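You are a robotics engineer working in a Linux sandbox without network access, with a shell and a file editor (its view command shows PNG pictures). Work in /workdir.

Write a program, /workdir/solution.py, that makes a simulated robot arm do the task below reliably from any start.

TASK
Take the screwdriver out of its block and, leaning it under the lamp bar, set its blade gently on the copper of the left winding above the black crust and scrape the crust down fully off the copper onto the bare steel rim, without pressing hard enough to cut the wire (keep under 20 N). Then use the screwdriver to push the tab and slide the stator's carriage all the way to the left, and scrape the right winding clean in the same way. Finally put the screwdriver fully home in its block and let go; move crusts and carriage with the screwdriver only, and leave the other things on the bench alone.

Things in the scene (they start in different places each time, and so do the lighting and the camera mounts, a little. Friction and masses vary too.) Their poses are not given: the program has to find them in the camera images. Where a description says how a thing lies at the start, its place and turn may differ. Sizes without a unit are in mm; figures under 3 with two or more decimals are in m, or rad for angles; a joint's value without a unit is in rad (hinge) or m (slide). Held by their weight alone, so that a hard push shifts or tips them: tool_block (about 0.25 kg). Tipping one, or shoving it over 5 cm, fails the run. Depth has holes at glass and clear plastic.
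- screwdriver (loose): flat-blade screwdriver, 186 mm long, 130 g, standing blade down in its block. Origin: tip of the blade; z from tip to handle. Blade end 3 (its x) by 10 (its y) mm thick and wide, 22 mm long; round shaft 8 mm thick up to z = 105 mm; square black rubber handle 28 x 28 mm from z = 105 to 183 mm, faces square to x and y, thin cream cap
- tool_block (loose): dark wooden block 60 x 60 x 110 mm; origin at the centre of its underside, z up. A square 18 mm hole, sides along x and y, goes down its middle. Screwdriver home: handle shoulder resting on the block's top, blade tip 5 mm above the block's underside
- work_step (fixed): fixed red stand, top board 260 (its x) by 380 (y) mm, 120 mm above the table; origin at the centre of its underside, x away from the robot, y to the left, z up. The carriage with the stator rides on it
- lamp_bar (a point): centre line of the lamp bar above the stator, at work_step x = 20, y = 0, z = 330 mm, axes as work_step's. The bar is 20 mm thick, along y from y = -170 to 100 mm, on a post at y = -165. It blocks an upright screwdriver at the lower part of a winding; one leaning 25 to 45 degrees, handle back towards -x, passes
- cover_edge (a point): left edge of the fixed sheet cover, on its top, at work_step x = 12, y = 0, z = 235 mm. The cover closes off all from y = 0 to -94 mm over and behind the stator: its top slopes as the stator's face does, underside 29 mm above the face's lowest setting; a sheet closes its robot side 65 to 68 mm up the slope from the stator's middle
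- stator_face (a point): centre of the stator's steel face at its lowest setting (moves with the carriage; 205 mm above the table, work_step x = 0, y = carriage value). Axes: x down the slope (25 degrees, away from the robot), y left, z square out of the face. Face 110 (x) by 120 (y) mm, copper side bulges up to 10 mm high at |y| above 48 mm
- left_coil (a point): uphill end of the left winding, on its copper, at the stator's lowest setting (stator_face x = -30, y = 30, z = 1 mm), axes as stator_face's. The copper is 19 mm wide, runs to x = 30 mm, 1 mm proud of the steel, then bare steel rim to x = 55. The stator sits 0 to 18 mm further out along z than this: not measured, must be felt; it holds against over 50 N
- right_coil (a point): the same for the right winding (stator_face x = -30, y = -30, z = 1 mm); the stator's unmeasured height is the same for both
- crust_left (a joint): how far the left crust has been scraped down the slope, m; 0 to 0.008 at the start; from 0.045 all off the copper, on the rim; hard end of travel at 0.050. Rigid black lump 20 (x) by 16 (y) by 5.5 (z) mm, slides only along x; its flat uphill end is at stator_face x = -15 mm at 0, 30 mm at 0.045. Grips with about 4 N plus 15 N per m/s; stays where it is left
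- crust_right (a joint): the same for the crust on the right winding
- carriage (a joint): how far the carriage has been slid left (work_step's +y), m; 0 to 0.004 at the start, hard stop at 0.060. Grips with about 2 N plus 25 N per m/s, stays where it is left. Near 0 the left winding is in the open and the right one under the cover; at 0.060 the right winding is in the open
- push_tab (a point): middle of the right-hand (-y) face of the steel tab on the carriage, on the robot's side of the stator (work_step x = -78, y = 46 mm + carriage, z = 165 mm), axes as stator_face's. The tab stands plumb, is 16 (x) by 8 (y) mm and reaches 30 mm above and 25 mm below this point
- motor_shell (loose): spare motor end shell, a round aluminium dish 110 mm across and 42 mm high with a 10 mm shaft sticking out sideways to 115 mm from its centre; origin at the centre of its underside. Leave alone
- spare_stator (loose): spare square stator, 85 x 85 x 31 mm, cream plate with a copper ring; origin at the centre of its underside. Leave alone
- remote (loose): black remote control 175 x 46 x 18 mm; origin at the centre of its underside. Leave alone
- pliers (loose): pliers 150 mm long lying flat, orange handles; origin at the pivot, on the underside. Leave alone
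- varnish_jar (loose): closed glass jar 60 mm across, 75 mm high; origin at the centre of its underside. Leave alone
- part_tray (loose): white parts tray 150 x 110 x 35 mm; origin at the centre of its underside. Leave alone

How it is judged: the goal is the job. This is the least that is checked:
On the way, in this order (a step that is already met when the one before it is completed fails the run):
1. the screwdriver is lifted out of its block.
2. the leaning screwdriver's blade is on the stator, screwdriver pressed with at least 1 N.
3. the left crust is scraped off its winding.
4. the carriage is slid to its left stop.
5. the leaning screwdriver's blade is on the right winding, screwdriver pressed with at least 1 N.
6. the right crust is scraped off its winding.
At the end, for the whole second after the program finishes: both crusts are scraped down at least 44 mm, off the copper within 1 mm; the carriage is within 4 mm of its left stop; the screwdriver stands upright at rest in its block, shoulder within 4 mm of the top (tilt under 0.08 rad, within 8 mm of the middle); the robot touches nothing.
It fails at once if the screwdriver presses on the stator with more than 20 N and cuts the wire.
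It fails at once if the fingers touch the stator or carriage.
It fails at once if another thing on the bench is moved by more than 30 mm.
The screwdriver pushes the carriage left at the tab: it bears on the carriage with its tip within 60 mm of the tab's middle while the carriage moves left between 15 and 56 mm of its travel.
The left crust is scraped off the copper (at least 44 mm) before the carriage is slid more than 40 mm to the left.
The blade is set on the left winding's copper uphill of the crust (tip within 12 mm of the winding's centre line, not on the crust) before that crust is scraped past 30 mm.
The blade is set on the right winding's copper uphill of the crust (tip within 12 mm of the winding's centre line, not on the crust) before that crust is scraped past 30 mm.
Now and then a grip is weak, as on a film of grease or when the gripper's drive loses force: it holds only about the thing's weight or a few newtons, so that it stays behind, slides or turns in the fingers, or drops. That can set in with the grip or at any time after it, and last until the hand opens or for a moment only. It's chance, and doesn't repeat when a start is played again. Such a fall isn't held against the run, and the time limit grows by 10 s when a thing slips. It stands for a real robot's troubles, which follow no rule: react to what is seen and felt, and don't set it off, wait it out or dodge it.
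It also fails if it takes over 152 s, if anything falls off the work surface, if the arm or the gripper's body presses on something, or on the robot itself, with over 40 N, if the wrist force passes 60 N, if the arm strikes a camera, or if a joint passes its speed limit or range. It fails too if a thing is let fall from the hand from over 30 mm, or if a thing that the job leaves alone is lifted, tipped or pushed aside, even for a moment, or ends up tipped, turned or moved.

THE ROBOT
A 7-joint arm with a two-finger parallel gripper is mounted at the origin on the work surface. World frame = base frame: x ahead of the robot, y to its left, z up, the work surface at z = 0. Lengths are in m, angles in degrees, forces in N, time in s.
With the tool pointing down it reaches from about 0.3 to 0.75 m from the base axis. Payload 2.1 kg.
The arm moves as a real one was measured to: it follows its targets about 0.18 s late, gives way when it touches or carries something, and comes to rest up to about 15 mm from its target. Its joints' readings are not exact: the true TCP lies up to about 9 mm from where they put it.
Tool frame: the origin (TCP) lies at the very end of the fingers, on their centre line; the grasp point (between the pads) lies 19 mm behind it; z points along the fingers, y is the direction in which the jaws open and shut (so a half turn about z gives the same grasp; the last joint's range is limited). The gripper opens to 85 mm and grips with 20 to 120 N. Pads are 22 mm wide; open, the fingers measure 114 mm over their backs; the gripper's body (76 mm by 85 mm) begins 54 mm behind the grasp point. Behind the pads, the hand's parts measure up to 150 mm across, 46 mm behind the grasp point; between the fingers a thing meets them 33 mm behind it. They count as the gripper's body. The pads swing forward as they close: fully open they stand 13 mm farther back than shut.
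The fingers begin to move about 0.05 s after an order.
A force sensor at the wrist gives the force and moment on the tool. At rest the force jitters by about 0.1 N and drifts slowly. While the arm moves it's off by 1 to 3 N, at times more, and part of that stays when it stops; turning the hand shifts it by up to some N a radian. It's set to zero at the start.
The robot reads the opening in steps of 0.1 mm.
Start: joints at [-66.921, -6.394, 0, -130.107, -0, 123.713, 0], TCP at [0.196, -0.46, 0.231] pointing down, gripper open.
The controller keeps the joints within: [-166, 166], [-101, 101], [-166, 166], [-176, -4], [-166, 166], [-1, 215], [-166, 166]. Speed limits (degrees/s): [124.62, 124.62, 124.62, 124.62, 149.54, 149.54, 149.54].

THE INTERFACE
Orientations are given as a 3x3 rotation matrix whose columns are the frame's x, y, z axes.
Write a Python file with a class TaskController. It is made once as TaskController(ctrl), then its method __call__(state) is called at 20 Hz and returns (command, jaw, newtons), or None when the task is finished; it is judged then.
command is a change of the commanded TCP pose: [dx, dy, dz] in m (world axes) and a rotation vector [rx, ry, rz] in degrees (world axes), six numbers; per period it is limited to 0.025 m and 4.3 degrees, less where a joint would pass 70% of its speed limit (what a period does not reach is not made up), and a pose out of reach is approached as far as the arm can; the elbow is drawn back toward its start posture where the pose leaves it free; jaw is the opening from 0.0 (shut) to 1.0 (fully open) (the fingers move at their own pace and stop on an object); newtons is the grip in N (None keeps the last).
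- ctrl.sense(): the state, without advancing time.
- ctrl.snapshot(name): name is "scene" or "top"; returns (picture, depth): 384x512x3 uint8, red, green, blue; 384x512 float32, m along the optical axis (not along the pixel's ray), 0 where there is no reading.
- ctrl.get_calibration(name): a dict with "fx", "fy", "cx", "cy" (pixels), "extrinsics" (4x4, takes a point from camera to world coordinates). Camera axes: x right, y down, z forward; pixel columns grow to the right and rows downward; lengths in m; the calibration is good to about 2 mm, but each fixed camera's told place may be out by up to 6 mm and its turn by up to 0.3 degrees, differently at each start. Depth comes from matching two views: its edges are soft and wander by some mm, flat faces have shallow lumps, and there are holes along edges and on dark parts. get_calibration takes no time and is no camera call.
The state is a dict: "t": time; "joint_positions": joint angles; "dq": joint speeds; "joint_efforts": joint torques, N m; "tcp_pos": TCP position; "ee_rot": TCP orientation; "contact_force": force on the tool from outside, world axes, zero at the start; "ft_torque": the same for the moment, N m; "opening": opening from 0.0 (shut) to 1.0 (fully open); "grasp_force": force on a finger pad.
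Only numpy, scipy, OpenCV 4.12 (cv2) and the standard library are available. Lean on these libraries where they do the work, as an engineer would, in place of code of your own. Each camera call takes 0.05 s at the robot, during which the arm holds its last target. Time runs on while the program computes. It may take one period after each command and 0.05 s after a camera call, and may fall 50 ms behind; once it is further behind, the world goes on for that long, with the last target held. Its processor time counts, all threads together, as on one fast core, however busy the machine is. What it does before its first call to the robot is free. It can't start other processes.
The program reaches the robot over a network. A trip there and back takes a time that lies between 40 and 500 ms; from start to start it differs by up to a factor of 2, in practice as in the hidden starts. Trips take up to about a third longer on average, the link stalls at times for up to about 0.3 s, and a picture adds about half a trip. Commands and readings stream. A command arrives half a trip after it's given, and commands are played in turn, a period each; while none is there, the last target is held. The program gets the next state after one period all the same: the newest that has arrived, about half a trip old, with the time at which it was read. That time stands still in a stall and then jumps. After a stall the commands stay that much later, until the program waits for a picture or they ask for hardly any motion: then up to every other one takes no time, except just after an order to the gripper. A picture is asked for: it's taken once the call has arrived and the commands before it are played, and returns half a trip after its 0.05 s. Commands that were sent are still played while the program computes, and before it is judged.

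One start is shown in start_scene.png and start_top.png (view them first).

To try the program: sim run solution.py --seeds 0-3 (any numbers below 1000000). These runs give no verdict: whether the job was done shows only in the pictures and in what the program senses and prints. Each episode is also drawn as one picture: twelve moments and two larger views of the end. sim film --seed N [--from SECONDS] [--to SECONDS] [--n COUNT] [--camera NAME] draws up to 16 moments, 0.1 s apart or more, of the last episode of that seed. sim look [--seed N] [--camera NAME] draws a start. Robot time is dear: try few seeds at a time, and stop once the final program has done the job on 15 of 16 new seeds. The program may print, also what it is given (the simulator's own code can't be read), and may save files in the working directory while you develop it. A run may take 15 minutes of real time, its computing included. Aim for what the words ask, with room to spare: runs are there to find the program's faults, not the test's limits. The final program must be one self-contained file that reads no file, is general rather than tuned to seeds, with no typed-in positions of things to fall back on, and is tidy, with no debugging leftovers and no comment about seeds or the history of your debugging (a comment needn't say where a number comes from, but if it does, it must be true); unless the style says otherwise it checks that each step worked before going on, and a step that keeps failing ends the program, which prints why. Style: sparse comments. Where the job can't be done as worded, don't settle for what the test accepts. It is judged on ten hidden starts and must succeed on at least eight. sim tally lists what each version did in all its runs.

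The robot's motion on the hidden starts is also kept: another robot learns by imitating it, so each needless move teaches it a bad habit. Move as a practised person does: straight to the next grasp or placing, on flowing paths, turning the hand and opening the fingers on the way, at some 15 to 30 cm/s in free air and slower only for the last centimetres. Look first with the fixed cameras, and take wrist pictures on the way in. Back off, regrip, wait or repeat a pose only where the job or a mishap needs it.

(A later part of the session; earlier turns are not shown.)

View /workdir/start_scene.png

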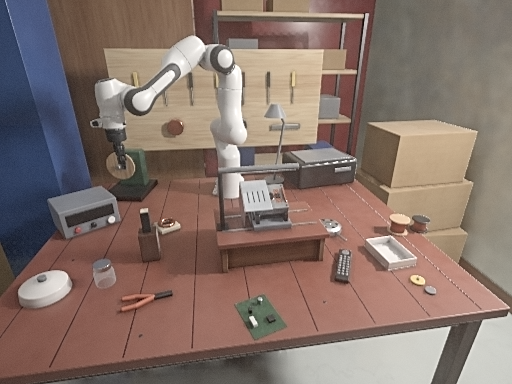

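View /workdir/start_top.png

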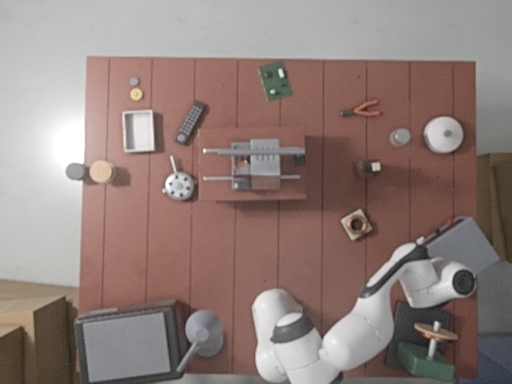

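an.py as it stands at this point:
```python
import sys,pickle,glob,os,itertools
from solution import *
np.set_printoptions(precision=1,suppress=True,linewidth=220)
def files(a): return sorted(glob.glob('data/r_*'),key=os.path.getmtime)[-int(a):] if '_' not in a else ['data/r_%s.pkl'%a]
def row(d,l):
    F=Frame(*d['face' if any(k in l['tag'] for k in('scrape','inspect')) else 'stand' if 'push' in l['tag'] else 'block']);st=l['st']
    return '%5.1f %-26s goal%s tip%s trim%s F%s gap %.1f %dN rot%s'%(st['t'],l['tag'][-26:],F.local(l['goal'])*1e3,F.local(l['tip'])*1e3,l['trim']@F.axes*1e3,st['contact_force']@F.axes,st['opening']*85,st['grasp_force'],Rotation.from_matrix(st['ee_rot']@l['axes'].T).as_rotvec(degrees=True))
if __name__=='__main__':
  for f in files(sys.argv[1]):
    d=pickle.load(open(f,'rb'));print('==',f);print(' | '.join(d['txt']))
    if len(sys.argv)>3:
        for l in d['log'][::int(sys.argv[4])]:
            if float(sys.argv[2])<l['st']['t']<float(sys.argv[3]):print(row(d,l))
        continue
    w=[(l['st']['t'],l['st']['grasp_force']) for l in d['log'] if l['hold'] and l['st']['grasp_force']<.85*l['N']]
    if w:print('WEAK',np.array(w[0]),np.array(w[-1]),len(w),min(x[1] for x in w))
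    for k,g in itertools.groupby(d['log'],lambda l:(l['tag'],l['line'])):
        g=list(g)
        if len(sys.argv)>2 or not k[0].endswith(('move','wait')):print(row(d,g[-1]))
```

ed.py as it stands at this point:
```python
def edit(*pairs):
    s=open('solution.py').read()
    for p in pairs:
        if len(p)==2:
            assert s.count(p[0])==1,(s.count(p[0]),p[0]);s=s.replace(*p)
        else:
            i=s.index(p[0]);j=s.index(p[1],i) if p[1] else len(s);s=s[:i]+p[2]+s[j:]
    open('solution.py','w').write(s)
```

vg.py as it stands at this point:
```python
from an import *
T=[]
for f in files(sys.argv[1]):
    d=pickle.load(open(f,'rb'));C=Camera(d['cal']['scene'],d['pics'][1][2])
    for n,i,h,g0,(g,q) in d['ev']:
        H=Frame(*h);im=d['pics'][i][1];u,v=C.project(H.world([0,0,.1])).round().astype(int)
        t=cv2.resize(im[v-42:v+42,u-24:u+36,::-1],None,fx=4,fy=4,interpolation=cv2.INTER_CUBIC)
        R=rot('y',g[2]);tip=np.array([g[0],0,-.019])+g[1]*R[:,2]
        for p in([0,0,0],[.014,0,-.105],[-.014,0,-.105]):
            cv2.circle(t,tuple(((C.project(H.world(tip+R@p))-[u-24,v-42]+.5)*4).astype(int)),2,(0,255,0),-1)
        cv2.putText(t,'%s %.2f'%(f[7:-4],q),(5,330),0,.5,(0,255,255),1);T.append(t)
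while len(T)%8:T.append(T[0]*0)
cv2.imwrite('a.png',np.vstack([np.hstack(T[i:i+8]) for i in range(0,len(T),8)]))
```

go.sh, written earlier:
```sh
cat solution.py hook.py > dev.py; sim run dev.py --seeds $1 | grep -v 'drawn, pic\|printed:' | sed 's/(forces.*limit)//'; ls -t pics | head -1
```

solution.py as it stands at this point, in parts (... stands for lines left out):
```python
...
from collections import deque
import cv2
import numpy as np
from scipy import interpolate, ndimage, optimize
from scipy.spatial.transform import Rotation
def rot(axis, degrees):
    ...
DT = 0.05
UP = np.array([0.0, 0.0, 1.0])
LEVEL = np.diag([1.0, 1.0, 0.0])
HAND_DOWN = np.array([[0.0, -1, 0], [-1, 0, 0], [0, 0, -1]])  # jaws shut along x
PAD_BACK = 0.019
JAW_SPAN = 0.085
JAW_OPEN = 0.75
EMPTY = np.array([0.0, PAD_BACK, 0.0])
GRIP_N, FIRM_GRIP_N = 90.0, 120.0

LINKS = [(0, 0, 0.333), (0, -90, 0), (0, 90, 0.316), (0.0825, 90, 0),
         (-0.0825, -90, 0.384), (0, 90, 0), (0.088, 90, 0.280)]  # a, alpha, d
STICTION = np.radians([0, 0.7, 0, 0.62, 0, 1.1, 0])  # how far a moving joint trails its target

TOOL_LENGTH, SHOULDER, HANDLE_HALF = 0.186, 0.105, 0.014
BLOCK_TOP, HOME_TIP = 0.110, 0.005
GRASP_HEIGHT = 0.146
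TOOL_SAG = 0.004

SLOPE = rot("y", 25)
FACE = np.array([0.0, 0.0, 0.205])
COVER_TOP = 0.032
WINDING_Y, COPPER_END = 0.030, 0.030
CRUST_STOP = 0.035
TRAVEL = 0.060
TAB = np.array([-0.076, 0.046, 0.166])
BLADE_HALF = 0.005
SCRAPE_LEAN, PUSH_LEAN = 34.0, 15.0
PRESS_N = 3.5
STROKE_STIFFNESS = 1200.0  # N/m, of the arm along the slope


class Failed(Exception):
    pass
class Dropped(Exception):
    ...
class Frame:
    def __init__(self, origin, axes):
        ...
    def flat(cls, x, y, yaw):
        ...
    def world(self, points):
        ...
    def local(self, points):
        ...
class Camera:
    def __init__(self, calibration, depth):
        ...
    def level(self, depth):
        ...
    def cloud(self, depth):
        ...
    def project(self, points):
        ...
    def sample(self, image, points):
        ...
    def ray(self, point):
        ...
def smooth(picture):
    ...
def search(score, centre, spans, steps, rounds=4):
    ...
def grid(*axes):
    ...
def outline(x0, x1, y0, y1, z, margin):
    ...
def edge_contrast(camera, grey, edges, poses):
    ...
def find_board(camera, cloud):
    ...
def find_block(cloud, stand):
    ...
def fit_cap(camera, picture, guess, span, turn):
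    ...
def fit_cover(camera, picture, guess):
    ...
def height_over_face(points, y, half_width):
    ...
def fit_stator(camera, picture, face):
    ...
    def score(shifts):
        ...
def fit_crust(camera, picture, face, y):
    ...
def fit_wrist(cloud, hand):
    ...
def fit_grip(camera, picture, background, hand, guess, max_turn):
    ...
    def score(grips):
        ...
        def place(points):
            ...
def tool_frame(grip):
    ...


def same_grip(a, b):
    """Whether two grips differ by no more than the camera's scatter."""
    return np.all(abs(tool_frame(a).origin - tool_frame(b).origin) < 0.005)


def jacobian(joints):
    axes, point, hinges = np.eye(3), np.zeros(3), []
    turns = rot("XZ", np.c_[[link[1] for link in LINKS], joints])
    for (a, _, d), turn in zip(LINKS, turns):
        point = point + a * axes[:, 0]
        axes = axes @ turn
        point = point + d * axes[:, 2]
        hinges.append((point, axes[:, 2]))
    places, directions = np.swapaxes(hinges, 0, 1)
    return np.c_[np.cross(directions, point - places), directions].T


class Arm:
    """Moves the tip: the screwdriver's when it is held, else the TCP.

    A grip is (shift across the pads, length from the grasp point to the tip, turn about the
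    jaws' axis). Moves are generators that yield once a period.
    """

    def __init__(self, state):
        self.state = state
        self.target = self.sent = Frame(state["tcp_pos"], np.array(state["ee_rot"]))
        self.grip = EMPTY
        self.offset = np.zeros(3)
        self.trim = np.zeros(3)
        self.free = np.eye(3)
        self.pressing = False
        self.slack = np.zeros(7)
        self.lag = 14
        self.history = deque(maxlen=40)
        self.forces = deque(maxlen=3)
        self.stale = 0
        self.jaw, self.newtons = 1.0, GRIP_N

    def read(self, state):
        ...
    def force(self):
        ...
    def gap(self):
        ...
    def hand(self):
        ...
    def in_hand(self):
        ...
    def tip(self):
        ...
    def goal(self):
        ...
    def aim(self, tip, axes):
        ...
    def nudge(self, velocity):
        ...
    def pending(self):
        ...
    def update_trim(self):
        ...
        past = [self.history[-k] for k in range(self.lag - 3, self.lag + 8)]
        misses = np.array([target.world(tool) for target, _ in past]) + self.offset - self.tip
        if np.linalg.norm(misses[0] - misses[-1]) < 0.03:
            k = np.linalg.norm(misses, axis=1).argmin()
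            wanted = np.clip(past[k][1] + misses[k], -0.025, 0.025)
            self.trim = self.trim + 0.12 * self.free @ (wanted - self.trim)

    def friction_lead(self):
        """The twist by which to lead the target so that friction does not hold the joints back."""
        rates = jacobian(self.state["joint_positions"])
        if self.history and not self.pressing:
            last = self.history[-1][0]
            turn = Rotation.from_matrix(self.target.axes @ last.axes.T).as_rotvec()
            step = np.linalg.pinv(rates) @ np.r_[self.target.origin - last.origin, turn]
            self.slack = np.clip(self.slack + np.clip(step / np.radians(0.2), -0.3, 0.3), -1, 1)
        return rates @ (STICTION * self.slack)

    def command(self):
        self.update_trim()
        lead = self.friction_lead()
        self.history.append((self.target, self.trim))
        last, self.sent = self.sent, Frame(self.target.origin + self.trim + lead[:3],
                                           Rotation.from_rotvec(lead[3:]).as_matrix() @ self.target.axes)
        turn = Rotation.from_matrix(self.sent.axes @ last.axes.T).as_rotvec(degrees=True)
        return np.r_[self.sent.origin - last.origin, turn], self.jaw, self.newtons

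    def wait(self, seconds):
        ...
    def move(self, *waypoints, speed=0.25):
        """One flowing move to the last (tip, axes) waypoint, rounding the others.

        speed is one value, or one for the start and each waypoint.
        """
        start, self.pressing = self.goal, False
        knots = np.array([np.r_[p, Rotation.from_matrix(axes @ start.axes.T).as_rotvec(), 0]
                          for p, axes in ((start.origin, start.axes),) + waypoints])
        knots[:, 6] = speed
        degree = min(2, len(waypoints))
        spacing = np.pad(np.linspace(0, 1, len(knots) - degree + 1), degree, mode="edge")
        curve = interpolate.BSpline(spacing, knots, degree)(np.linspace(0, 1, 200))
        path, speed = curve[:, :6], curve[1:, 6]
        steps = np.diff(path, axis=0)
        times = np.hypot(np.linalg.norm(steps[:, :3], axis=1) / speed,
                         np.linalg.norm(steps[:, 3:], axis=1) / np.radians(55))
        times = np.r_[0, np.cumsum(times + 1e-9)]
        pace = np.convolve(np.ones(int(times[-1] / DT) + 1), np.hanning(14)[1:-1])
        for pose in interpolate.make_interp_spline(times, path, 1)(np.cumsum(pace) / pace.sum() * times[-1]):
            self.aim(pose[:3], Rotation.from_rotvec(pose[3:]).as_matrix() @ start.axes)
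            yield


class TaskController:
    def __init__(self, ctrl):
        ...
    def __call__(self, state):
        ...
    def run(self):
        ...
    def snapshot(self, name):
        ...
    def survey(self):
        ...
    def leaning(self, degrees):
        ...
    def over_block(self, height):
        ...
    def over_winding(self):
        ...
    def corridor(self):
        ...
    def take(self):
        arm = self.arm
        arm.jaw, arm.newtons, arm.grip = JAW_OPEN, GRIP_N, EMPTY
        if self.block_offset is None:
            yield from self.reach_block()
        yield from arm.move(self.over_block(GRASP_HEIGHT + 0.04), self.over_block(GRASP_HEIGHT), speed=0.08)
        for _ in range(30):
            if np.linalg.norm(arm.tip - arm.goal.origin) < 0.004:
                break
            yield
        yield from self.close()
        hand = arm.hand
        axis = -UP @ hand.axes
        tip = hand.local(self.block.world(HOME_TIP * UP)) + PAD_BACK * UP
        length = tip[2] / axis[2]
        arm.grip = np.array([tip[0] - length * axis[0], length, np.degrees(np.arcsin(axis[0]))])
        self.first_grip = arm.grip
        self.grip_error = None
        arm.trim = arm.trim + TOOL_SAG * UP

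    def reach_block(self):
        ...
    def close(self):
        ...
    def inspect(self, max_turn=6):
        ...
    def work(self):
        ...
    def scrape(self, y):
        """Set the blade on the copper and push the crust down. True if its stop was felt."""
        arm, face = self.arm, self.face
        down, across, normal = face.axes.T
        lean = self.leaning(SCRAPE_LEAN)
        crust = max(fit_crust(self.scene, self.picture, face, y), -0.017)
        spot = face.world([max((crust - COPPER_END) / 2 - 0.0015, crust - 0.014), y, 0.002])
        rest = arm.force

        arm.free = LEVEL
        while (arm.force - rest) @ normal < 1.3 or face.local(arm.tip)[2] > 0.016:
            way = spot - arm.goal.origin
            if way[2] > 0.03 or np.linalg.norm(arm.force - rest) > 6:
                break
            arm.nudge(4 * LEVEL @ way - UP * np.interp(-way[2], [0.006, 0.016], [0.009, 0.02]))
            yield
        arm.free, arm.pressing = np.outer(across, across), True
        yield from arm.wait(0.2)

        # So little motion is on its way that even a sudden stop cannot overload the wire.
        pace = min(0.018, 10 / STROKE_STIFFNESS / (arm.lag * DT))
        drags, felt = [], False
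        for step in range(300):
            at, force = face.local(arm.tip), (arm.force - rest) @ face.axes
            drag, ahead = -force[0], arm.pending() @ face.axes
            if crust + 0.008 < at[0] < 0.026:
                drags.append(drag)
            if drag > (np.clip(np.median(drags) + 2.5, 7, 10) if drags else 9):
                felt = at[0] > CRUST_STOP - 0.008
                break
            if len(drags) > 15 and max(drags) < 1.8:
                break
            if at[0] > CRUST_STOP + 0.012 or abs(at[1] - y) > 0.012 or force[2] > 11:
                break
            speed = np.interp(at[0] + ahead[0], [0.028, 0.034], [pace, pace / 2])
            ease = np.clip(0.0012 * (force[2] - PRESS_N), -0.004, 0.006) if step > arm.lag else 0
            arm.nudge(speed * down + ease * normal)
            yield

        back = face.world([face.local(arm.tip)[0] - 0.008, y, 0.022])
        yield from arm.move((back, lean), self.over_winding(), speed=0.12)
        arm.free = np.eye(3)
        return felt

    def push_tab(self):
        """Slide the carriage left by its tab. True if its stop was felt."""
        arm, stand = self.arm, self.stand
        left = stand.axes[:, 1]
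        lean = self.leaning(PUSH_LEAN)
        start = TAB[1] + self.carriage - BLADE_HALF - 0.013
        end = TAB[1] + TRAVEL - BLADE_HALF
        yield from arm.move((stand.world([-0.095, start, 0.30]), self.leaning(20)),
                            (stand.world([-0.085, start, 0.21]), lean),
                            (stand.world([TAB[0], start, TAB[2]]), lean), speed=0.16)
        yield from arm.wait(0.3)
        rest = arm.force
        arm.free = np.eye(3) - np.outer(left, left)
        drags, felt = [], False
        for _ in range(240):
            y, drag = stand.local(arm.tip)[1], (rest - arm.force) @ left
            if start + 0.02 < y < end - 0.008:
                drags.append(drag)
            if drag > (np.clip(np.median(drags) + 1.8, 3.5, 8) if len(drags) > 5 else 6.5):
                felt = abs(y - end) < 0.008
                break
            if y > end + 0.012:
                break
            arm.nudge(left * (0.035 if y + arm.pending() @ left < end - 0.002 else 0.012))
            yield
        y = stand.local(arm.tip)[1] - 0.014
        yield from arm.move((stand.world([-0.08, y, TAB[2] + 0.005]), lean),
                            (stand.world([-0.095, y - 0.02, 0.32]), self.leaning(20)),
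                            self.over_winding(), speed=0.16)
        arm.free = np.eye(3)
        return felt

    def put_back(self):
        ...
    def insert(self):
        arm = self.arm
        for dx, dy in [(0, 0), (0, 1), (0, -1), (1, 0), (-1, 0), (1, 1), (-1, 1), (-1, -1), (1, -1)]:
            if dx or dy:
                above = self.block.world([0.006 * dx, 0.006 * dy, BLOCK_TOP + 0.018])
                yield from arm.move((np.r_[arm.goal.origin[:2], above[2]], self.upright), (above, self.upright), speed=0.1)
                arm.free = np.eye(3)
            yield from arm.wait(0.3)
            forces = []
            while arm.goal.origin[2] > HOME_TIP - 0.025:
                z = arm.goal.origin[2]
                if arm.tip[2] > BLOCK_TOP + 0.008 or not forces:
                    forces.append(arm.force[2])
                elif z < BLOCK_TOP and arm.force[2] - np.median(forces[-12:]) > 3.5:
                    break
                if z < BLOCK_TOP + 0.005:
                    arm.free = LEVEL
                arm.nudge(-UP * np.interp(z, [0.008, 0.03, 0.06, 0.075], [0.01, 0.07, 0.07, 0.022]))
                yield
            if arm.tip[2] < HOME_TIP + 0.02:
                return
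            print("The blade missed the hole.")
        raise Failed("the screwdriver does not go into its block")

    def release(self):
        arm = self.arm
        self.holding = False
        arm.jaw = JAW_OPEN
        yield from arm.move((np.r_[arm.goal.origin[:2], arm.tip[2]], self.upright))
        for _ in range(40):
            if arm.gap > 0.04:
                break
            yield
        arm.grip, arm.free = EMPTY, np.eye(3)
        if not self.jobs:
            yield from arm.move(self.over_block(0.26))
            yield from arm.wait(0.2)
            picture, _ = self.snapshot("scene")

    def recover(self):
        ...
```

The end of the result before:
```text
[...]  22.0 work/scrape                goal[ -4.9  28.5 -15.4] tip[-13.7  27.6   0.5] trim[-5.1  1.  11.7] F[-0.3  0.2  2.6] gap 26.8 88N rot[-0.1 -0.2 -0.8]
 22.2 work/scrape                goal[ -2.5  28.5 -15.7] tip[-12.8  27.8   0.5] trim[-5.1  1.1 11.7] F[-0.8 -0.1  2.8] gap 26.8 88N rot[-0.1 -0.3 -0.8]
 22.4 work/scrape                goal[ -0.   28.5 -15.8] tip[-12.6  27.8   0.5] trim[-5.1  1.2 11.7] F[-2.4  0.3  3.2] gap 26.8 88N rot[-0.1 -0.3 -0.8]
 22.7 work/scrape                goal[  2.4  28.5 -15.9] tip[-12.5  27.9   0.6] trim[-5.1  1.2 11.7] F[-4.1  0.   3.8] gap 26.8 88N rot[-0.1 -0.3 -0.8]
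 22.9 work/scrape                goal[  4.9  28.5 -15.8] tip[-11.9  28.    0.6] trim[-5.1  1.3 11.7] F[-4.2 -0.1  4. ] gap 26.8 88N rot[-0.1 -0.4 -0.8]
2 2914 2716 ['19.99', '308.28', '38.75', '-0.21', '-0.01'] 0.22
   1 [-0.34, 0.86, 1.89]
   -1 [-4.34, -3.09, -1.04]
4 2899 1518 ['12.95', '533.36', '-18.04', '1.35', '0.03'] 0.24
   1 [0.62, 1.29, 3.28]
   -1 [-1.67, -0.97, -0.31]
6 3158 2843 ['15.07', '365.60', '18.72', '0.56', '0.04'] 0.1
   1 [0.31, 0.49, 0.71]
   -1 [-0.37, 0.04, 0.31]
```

```bash
cd /workdir; python3 - <<'E'
from an import *
d=pickle.load(open('data/r_494_396.pkl','rb'))
for l in d['log'][::4]:
    if abs(l['st']['dq']).max()>52:print(round(l['st']['t'],1),l['tag'],l['st']['dq'],l['st']['joint_positions'],l['st']['tcp_pos']*1e3)
q=np.array([l['st']['joint_positions'] for l in d['log']]);print(q.min(0),q.max(0))
from ed import edit
edit(("LINKS = ","TOOL_LENGTH, S",""),
("def jacobian(","class Arm:",""),
("        self.pressing = False\n        self.slack = np.zeros(7)\n",""),
("    def friction_lead","        turn = Rotation.from_matrix(self.sent",'''    def command(self):
        self.update_trim()
        self.history.append((self.target, self.trim))
        last, self.sent = self.sent, Frame(self.target.origin + self.trim, self.target.axes)
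'''),
("start, self.pressing = self.goal, False","start = self.goal"),
("TAB = np.array([-0.076, 0.046, 0.166])","TAB = np.array([-0.068, 0.046, 0.160])"),("34.0, 15.0","34.0, 18.0"),
("        arm.free = LEVEL\n        while","        yield from arm.wait(0.2)\n\n        # So",'''        while (arm.force - rest) @ normal < 1.3 or face.local(arm.tip)[2] > 0.016:
            way = spot - arm.goal.origin
            if way[2] > 0.03 or np.linalg.norm(arm.force - rest) > 6:
                break
            if way[2] < 0.002:
                arm.free = LEVEL if way[2] > -0.008 else np.eye(3)
                arm.nudge(4 * LEVEL @ way - UP * np.interp(-way[2], [0.006, 0.016], [0.009, 0.02]))
            else:
                arm.free = np.eye(3) - np.outer(normal, normal)
                arm.nudge(-0.009 * normal)
            yield
        arm.free = np.outer(across, across)
'''),
("        back = face.world([face.local(arm.tip)[0] - 0.008, y, 0.022])\n",'''        if felt:
            # The stop tells the tip's range from the camera better than depth does.
            ray = self.scene.ray(face.origin)
            miss = face.world([CRUST_STOP - 0.0025, y, 0.0015]) - arm.tip
            arm.offset = arm.offset + np.clip(miss @ ray, -0.006, 0.006) * ray
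        back = face.world([face.local(arm.tip)[0] - 0.008, y, 0.022])
'''),
("[-0.095, start, 0.30]), self.leaning(20)","[-0.095, start, 0.30]), self.leaning(22)"),
("[-0.08, y, TAB[2] + 0.005]","[-0.078, y, TAB[2] + 0.005]"),
("""        if self.block_offset is None:
            yield from self.reach_block()
        yield from arm.move(self.over_block(GRASP_HEIGHT + 0.04), self.over_block(GRASP_HEIGHT), speed=0.08)
""","""        if self.block_offset is None:
            yield from self.reach_block()
        halfway = (arm.goal.origin[2] + GRASP_HEIGHT) / 2
        yield from arm.move(self.over_block(halfway), self.over_block(GRASP_HEIGHT), speed=0.08)
"""),
("            yield from arm.move(self.over_block(0.26))\n","            yield from arm.move((arm.goal.origin - 0.11 * arm.goal.axes[:, 2], arm.goal.axes))\n"),
("        path, speed = curve[:, :6], curve[1:, 6]\n","        path = curve[:, :6]\n        speed = np.minimum(curve[1:, 6], 0.6 * np.linalg.norm(path[1:, :2], axis=1))\n"),
)
E
sh go.sh 10-17 && python3 an.py 8 |grep -v '  take  \|release\|^ *[0-9.]*    '| sed 's/ rot.*//' && python3 vg.py 8
```

```text
5.3 take/reach_block/move [  0.   66.8  20.1  38.8 -47.3  20.4  45.4] [  -8.3  -22.8   45.5 -128.3   14.4  113.1   99.7] [360.  311.5 306.1]
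5.5 take/reach_block/wait [ 14.5  75.    1.3  37.7 -58.   15.5  45. ] [  -7.3   -9.5   47.8 -121.     4.3  116.2  108.1] [395.6 347.  292.5]
12.8 work/move [ -1.6 -52.4 -10.9 -43.4 -10.3   5.3  -0. ] [  37.6  -26.4    4.3 -121.5   -4.2  102.7  124.7] [345.7 285.1 435.6]
13.6 work/inspect/wait [-11.8   7.5  -0.  -33.  -11.5  61.7   0.1] [  29.5  -54.2   -4.6 -149.3  -15.2  120.8  116.6] [368.2 121.6 421.5]
49.0 put_back/move [  6.7  -9.8   1.2  28.7   7.9 -56.3  -1.6] [  15.5  -51.8    4.3 -153.1   -6.8  129.5  108.1] [390.5 112.1 395.2]
50.4 put_back/move [ 5.3 52.8 -0.  47.6 -6.9 -7.8 -1.9] [  25.8  -11.2   16.8 -111.2    0.3  106.   120.6] [387.7 360.2 398.8]
[ -66.9  -54.6   -4.6 -164.1  -17.4  100.3   -0. ] [ 41.3  17.5  47.8 -99.   22.6 157.2 124.7]
seed 10: ran (58.7 s, 0.38 s of it while the program computed)
  peaks : {'wrist_N': 10.31, 'joint_speed': 0.37}
    id 596_260 lag 12 stand [0.597 0.026 0.   ] block [ 0.533 -0.261  0.   ]
    Done: both windings are clean and the screwdriver is home.
seed 11: ran (64.88 s, 0.41 s of it while the program computed)
  peaks : {'wrist_N': 11.36, 'joint_speed': 0.34}
    id 535_292 lag 15 stand [0.535 0.093 0.   ] block [0.322 0.292 0.   ]
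    Done: both windings are clean and the screwdriver is home.
seed 12: ran (70.17 s, 0.45 s of it while the program computed)
  peaks : {'wrist_N': 12.37, 'joint_speed': 0.47}
    id 483_348 lag 17 stand [0.484 0.098 0.   ] block [ 0.509 -0.349  0.   ]
    Done: both windings are clean and the screwdriver is home.
seed 13: ran (60.47 s, 0.39 s of it while the program computed)
  peaks : {'wrist_N': 10.65, 'joint_speed': 0.4}
    id 649_290 lag 13 stand [0.649 0.022 0.   ] block [ 0.581 -0.291  0.   ]
    Done: both windings are clean and the screwdriver is home.
seed 14: ran (45.33 s, 0.38 s of it while the program computed)
  peaks : {'wrist_N': 3.25, 'joint_speed': 0.48}
    id 521_404 lag 12 stand [ 0.521 -0.091  0.   ] block [0.545 0.405 0.   ]
    The left crust is not at its stop yet.
    The left crust is not at its stop yet.
    The left crust is not at its stop yet.
    Stopped: the left crust does not reach its stop.
seed 15: ran (62.92 s, 0.41 s of it while the program computed)
  peaks : {'wrist_N': 11.96, 'joint_speed': 0.49}
    id 481_316 lag 14 stand [0.481 0.049 0.   ] block [0.45  0.317 0.   ]
    Done: both windings are clean and the screwdriver is home.
seed 16: ran (62.88 s, 0.42 s of it while the program computed)
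  peaks : {'wrist_N': 10.71, 'joint_speed': 0.37}
    id 638_304 lag 14 stand [0.638 0.003 0.   ] block [ 0.548 -0.305  0.   ]
    Done: both windings are clean and the screwdriver is home.
seed 17: ran (60.01 s, 0.4 s of it while the program computed)
  peaks : {'wrist_N': 10.63, 'joint_speed': 0.37}
    id 614_336 lag 12 stand [ 0.615 -0.114  0.   ] block [0.482 0.336 0.   ]
    Done: both windings are clean and the screwdriver is home.
8 run
film_31_17.png
== data/r_596_260.pkl
0.9 stator [-0.5 -0.5] | 0.9 cap [ 530.3 -268.2   16.2] q=97 | 0.9 cap [ 532.9 -260.7   16.2] q=83 | 3.7 wrist [2.1 6.8 0.1] | 12.9 wrist [-1.5 -1.5 -0.8] | 12.9 grip [  1.2 153.5   1.9] q=1.36 | 12.9 crust -13.0 | 24.4 grip [  0.8 152.5  -0.6] q=1.44 | 24.4 crust 32.2 | 33.1 grip [  2.3 154.   -1.1] q=1.48 | 33.1 stator [ 2.  56.5] | 33.1 crust -13.3 | 44.9 grip [1.90e+00 1.53e+02 1.00e-01] q=1.36 | 44.9 crust 32.2
  6.6 take                       goal[  0.   0. 146.] tip[  2.3  -3.6 147.3] trim[-3.4  0.4 -2.2] F[-0.1  0.2 -0.1] gap 63.7 0N
  7.6 take/close                 goal[  0.   0. 146.] tip[  0.2  -2.2 142.7] trim[-3.9  3.6  0.7] F[-0.1 -0.  -0.4] gap 26.8 88N
 16.7 work/scrape                goal[-22.   29.5 -11.4] tip[-21.3  30.1   2.9] trim[0.5 2.1 6.6] F[ 0.3 -0.2  0.8] gap 26.8 88N
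 22.1 work/scrape                goal[46.2 29.5 -9.1] tip[32.4 30.   2. ] trim[0.5 1.1 6.6] F[-7.  -0.6  3.5] gap 26.8 89N
 30.0 work/push_tab              goal[-68.  126.4 160. ] tip[-70.4 103.6 157.7] trim[10.1  3.1  9.6] F[-1.9 -4.8 -1.1] gap 26.8 88N
 36.6 work/scrape                goal[-22.2  26.5  -9.5] tip[-22.3  26.3   2.7] trim[-5.3 -2.7 11.1] F[ 0.5 -0.4  0. ] gap 26.8 89N
 42.6 work/scrape                goal[53.6 26.5 -8.7] tip[32.1 26.5  2. ] trim[-5.3  1.4 11.1] F[-7.  -1.1  2.5] gap 26.8 89N
 54.7 put_back/insert            goal[  0.    0.  -12.9] tip[1.4 0.8 5.8] trim[ 1.3 -3.2  5.3] F[-0.7  1.2  2.9] gap 26.8 89N
== data/r_649_290.pkl
1.0 stator [-0.8  1.2] | 1.0 cap [ 580.6 -289.1  -25. ] q=78 | 1.0 cap [ 581.  -290.6  -25. ] q=85 | 4.3 wrist [-4.2  4.4  0.1] | 12.3 wrist [-2.5 -0.9 -1.5] | 12.3 grip [  1.3 159.   -2.2] q=1.58 | 12.3 crust -11.3 | 24.6 grip [  1.3 158.   -2.2] q=1.70 | 24.6 crust 34.0 | 33.6 grip [ -0.2 159.   -1.7] q=1.75 | 33.6 stator [ 2.  58.5] | 33.6 crust -11.3 | 46.7 grip [  1.3 159.   -2.2] q=1.69 | 46.7 crust 34.0
  6.0 take                       goal[  0.   0. 146.] tip[ -0.6  -0.3 150.6] trim[ 6.1 -0.4  1. ] F[0.2 0.8 0.8] gap 63.7 0N
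  7.0 take/close                 goal[  0.   0. 146.] tip[  0.9  -1.9 147.6] trim[ 5.6  1.5 -0.4] F[-0.7  0.1  2.8] gap 26.9 86N
 16.0 work/scrape                goal[-21.1  31.2 -10.5] tip[-20.1  31.4   1. ] trim[1.3 1.4 5.7] F[ 0.5  0.4 -0.2] gap 26.9 87N
 22.3 work/scrape                goal[48.9 31.2 -6. ] tip[33.1 31.4  0.3] trim[1.3 0.7 5.7] F[-6.6  0.2  2.7] gap 26.9 87N
 30.5 work/push_tab              goal[-68.  126.5 160. ] tip[-70.3 104.6 158.4] trim[10.9  2.9  8.3] F[-1.6 -4.9 -1.6] gap 26.9 86N
 37.4 work/scrape                goal[-21.2  28.5 -13.1] tip[-20.7  29.1   1.4] trim[-5.4 -3.5  9.5] F[ 0.3 -0.1  0.3] gap 26.9 88N
 44.3 work/scrape                goal[ 56.3  28.5 -10.7] tip[33.3 29.1  0.8] trim[-5.4  0.3  9.5] F[-6.8 -0.5  2.9] gap 26.9 88N
 56.5 put_back/insert            goal[  0.    0.  -12.9] tip[0.3 0.  5.3] trim[ 2.2 -4.7  6.2] F[-1.   0.3  2.2] gap 26.9 88N
== data/r_483_348.pkl
1.5 stator [1.8 3. ] | 1.5 cap [ 490.5 -355.8  -17.5] q=93 | 1.5 cap [ 508.5 -348.7  -17.5] q=89 | 4.8 wrist [7.8 7.8 0.1] | 15.4 wrist [-2.4 -4.2 -1.1] | 15.4 grip [  3.5 159.   -0.5] q=1.63 | 15.4 crust -10.0 | 30.0 grip [  4.6 157.   -1.3] q=1.40 | 30.0 crust 32.5 | 39.2 grip [  3.7 157.5  -0.9] q=1.74 | 39.2 stator [ 3.5 59.5] | 39.2 crust -10.0 | 54.7 grip [  2.4 156.5  -0.7] q=1.33 | 54.7 crust 35.2
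  7.7 take                       goal[  0.   0. 146.] tip[  4.6  -1.7 148.2] trim[-1.1 -1.4 -1.2] F[-0.  -0.   0.3] gap 63.7 0N
  8.8 take/close                 goal[  0.   0. 146.] tip[  1.7  -2.2 144. ] trim[-3.7  1.2  0.1] F[-0.9  0.4  1.3] gap 26.8 88N
 18.9 work/scrape                goal[-20.6  33.  -11.5] tip[-20.4  33.2   0.3] trim[1.2 4.  4.1] F[ 0.1 -0.1  0.7] gap 26.8 88N
 27.3 work/scrape                goal[49.2 33.  -6.2] tip[35.2 35.  -0.6] trim[ 1.2 -3.9  4.1] F[-8.   0.4  3.2] gap 26.8 89N
 35.8 work/push_tab              goal[-68.  131.2 160. ] tip[-67. 105. 158.] trim[5.5 2.7 9. ] F[-0.9 -4.7 -0.1] gap 26.8 88N
 43.7 work/scrape                goal[-20.5  29.5 -17.3] tip[-20.2  29.8   0.7] trim[-2.9 -3.  12. ] F[-0.1  0.1  1.1] gap 26.8 88N
 52.0 work/scrape                goal[ 51.1  29.5 -13.5] tip[34.1 29.4  0. ] trim[-2.9 -0.3 12. ] F[-7.5 -0.6  3.4] gap 26.8 89N
 65.6 put_back/insert            goal[ -0.   -0.  -16.9] tip[ 0.4 -0.1  5.1] trim[ 0.2 -5.4  7. ] F[-1.5  0.5  2.8] gap 26.8 89N
== data/r_535_292.pkl
1.3 stator [ 4.  -0.5] | 1.3 cap [319.4 294.4 -18.8] q=100 | 1.3 cap [322.4 292.2 -18.8] q=112 | 7.3 wrist [-2.6 -3.1  0. ] | 15.1 wrist [-0.8 -0.  -0.5] | 15.1 grip [  1.  160.5  -1.7] q=1.99 | 15.1 crust -9.0 | 28.2 grip [ -0.9 160.5  -1.2] q=2.04 | 28.2 crust 33.7 | 38.0 grip [  0.8 162.   -1.4] q=1.91 | 38.0 stator [ 6.8 58.5] | 38.0 crust -13.0 | 51.5 grip [ -0.3 160.   -1.4] q=1.97 | 51.5 crust 33.5
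  9.2 take                       goal[  0.   0. 146.] tip[  0.2  -0.2 150.6] trim[-0.1 -0.7 -1.2] F[ 0.5 -0.7  0.5] gap 63.7 0N
 10.4 take/close                 goal[  0.   0. 146.] tip[  1.1   0.3 148.1] trim[-0.7 -1.2 -3.2] F[0.5 0.1 0.2] gap 26.9 86N
 19.1 work/scrape                goal[-20.1  29.5 -12.9] tip[-18.6  30.1  -0.8] trim[-0.9  4.3  3.7] F[-0.3 -0.3 -0.2] gap 26.9 86N
 25.7 work/scrape                goal[45.7 29.5 -8. ] tip[29.6 30.1 -1.8] trim[-0.9 -2.   3.7] F[-7.3  0.   3.3] gap 26.9 87N
 34.6 work/push_tab              goal[-68.  133.7 160. ] tip[-67.7 106.6 158.5] trim[ 6.2  1.6 10.5] F[ 0.1 -4.7 -2. ] gap 26.9 86N
 41.6 work/scrape                goal[-22.1  28.5 -11.2] tip[-22.9  28.5   2.4] trim[-3.5 -2.3 13.1] F[ 0.2 -0.4 -0.5] gap 26.9 87N
 49.2 work/scrape                goal[52.5 28.5 -8.2] tip[33.2 28.5  1.6] trim[-3.5  3.5 13.1] F[-7.4 -1.2  2.1] gap 26.9 88N
 60.4 put_back/insert            goal[ -0.   -0.  -11.9] tip[0.3 0.7 5.1] trim[3.2 0.6 4.5] F[-1.3 -1.3  2.9] gap 26.9 87N
== data/r_521_404.pkl
0.9 stator [ 0.  30.2] | 0.9 cap [534.8 413.2  10. ] q=102 | 0.9 cap [544.6 404.6  10. ] q=78 | 6.4 wrist [-1.2 -2.1  0. ] | 15.4 wrist [1.5 3.9 1.2] | 15.4 grip [  4.7 160.5  -1.3] q=1.63 | 15.4 crust 4.2 | 24.6 grip [  5.5 163.   -3.3] q=1.34 | 24.6 crust 3.5 | 24.6 crust 3.5 | 34.3 grip [  5.5 164.   -3.5] q=1.32 | 34.3 crust 3.5 | 34.3 crust 3.5 | 43.8 grip [  5.3 164.   -3.2] q=1.28 | 43.8 crust 4.2
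  8.5 take                       goal[  0.   0. 146.] tip[  2.6   1.8 148.5] trim[-1.1  2.6  1.9] F[0.1 0.2 0.2] gap 63.7 0N
  9.4 take/close                 goal[  0.   0. 146.] tip[  2.5   2.6 146. ] trim[-3.9  0.3  1. ] F[-1.   0.1  1.3] gap 26.8 88N
 19.0 work/scrape                goal[-8.8 60.2 -7.1] tip[-9.1 60.5  2.7] trim[ 2.  -0.8  7.6] F[ 0.5  0.  -0.7] gap 26.6 88N
 22.3 work/scrape                goal[32.8 60.2 -7.4] tip[21.1 59.5  2.3] trim[ 2.  -1.2  7.6] F[-0.4 -0.   2.1] gap 26.6 88N
 28.9 work/scrape                goal[ -9.6  60.2 -14.9] tip[-8.9 59.   1.8] trim[ 3.   7.9 11.8] F[0.3 0.  0.7] gap 26.6 88N
 32.0 work/scrape                goal[ 30.7  60.2 -16.6] tip[20.3 61.1  1.6] trim[ 3.   7.6 11.8] F[-0.4 -0.1  3.5] gap 26.6 88N
 38.4 work/scrape                goal[ -9.6  60.2 -13.5] tip[-8.4 59.2  1.3] trim[2.8 6.4 9.8] F[ 0.3 -0.1  0.6] gap 26.6 88N
 41.5 work/scrape                goal[ 30.7  60.2 -15.1] tip[20.5 60.4  1.1] trim[2.8 7.6 9.8] F[-0.3  0.5  3. ] gap 26.6 88N
== data/r_481_316.pkl
1.1 stator [0.8 4.5] | 1.1 cap [458.1 317.4  -6.2] q=98 | 1.1 cap [450.2 316.7  -6.2] q=91 | 7.0 wrist [-6.3 -1.   0.1] | 15.5 wrist [ 0.1  1.7 -0.2] | 15.5 grip [  4.2 157.5  -1.8] q=1.88 | 15.5 crust -21.5 | 27.9 grip [  3.8 158.5  -1.8] q=1.81 | 27.9 crust 31.2 | 37.0 grip [  2.1 156.5  -1.1] q=1.87 | 37.0 stator [ 3.3 62.2] | 37.0 crust -21.5 | 49.8 grip [  3.  156.   -1.2] q=1.74 | 49.8 crust 31.2
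  9.2 take                       goal[ -0.  -0. 146.] tip[  2.2   2.  148.8] trim[ 0.3 -0.7  0.3] F[0.2 0.1 0.5] gap 63.7 0N
 10.5 take/close                 goal[ -0.  -0. 146.] tip[  3.1   0.2 145.8] trim[-4.  -1.1 -0.5] F[-0.8 -0.3  3.3] gap 26.8 88N
 18.7 work/scrape                goal[-24.   34.5  -6.5] tip[-24.2  34.4   6.1] trim[-0.4  3.3  4. ] F[ 0.2 -0.2  0.8] gap 26.6 88N
 25.4 work/scrape                goal[46.8 34.5 -2.9] tip[34.2 34.6  5.2] trim[-0.4  1.1  4. ] F[-6.7 -0.1  3.7] gap 26.6 89N
 33.8 work/push_tab              goal[-68.  129.2 160. ] tip[-68.6 107.  158.7] trim[7.  3.9 9. ] F[-1.4 -4.9 -0.6] gap 26.6 88N
 40.7 work/scrape                goal[-24.1  32.2 -12. ] tip[-24.3  31.5   3.1] trim[-3.6 -1.9 10.6] F[ 0.3 -0.2  0.8] gap 26.6 88N
 47.4 work/scrape                goal[ 48.5  32.2 -10.2] tip[31.5 33.   2.3] trim[-3.6 -1.  10.6] F[-6.8 -0.9  4. ] gap 26.6 89N
 58.8 put_back/insert            goal[ -0.   -0.  -11.9] tip[0.2 0.3 5.2] trim[-0.5  2.7  5.6] F[-0.7 -1.1  2.8] gap 26.6 89N
== data/r_614_336.pkl
0.9 stator [ 3.8 -0.8] | 0.9 cap [466.2 343.2   5. ] q=91 | 0.9 cap [481.9 336.1   5. ] q=80 | 5.9 wrist [ 6.2 -8.1 -0.1] | 14.8 wrist [1.7 6.9 0.7] | 14.8 grip [  6.  159.   -1.4] q=1.17 | 14.8 crust -13.8 | 26.2 grip [  4.1 157.   -0.2] q=1.26 | 26.2 crust 29.5 | 34.8 grip [  5.4 158.5  -1.8] q=1.24 | 34.8 stator [ 3.  56.7] | 34.8 crust -7.8 | 46.2 grip [  4.5 158.   -1.1] q=1.23 | 46.2 crust 31.5
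  8.7 take                       goal[  0.   0. 146.] tip[  4.1   0.6 146.2] trim[-4.3  1.4  0.3] F[-0.1  0.2  0.1] gap 63.7 0N
  9.6 take/close                 goal[  0.   0. 146.] tip[  1.    1.6 143.3] trim[-6.6 -0.3  2.8] F[-0.6  0.1  1.1] gap 26.5 88N
 18.0 work/scrape                goal[-22.4  29.3  -6.8] tip[-23.3  29.6   2.1] trim[1.  0.5 6.7] F[ 0.4  0.3 -0.2] gap 26.5 88N
 24.0 work/scrape                goal[50.4 29.3 -3.5] tip[34.6 29.1  1.6] trim[ 1.  -1.1  6.7] F[-7.1  0.3  2.6] gap 26.5 89N
 31.8 work/push_tab              goal[-68.  124.9 160. ] tip[-67.8 100.9 161.5] trim[ 2.6 -2.7 -0.1] F[ 0.1 -4.5 -0.4] gap 26.5 88N
 38.5 work/scrape                goal[-19.4  26.8 -11. ] tip[-17.3  26.5   1.2] trim[ 1.2 -0.   5. ] F[-0.1  0.4  1. ] gap 26.5 88N
 44.0 work/scrape                goal[47.4 26.8 -8.1] tip[33.  26.1  0.6] trim[1.2 1.1 5. ] F[-7.1  0.5  3.9] gap 26.5 89N
 55.8 put_back/insert            goal[ -0.   -0.  -12.4] tip[ 1.1 -1.   5.1] trim[0.4 2.  4.9] F[-0.9 -0.7  2.7] gap 26.5 88N
== data/r_638_304.pkl
1.3 stator [2.5 1.2] | 1.3 cap [ 537.1 -311.    16.2] q=83 | 1.3 cap [ 548.4 -304.6   16.2] q=77 | 4.3 wrist [5.8 8.  0.1] | 13.7 wrist [-1.7 -5.  -0.8] | 13.7 grip [ -3.6 154.5  -0.3] q=1.66 | 13.7 crust -16.5 | 26.3 grip [ -3.6 152.   -1. ] q=1.40 | 26.3 crust 31.5 | 35.4 grip [ -3.2 154.5  -1.4] q=1.53 | 35.4 stator [ 1.5 58.2] | 35.4 crust -11.0 | 48.8 grip [ -3.4 153.5  -0.8] q=1.51 | 48.8 crust 31.5
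  7.2 take                       goal[  0.   0. 146.] tip[  2.1  -4.4 147.3] trim[-1.8  1.5 -1.4] F[ 0.1 -0.2  0. ] gap 63.7 0N
  8.3 take/close                 goal[  0.   0. 146.] tip[  0.5  -2.2 143. ] trim[-2.7  5.3  1. ] F[-0.2 -0.3  0.5] gap 26.8 88N
 17.1 work/scrape                goal[-23.9  31.2  -9.4] tip[-22.8  31.3   2.1] trim[1.3 1.  6. ] F[ 0.4 -0.  -0.1] gap 26.8 88N
 23.9 work/scrape                goal[48.  31.2 -4.7] tip[32.3 31.2  1.3] trim[1.3 1.2 6. ] F[-6.6 -0.3  2.7] gap 26.8 88N
 32.2 work/push_tab              goal[-68.  124.8 160. ] tip[-67.9 104.3 158.7] trim[9.1 4.2 8. ] F[-0.8 -5.1 -1.3] gap 26.8 88N
 39.7 work/scrape                goal[-21.   28.3 -17.7] tip[-19.9  28.5   2.4] trim[ 0.5 -0.9 10.9] F[0.3 0.1 0.6] gap 26.8 88N
 46.2 work/scrape                goal[ 47.9  28.3 -13.1] tip[32.  28.7  1.8] trim[ 0.5 -1.7 10.9] F[-7.2 -0.5  3.5] gap 26.8 89N
 58.4 put_back/insert            goal[  0.    0.  -13.9] tip[ 0.3 -0.2  5. ] trim[-2.3 -4.6  5.7] F[-1.   0.9  2.2] gap 26.8 88N
```

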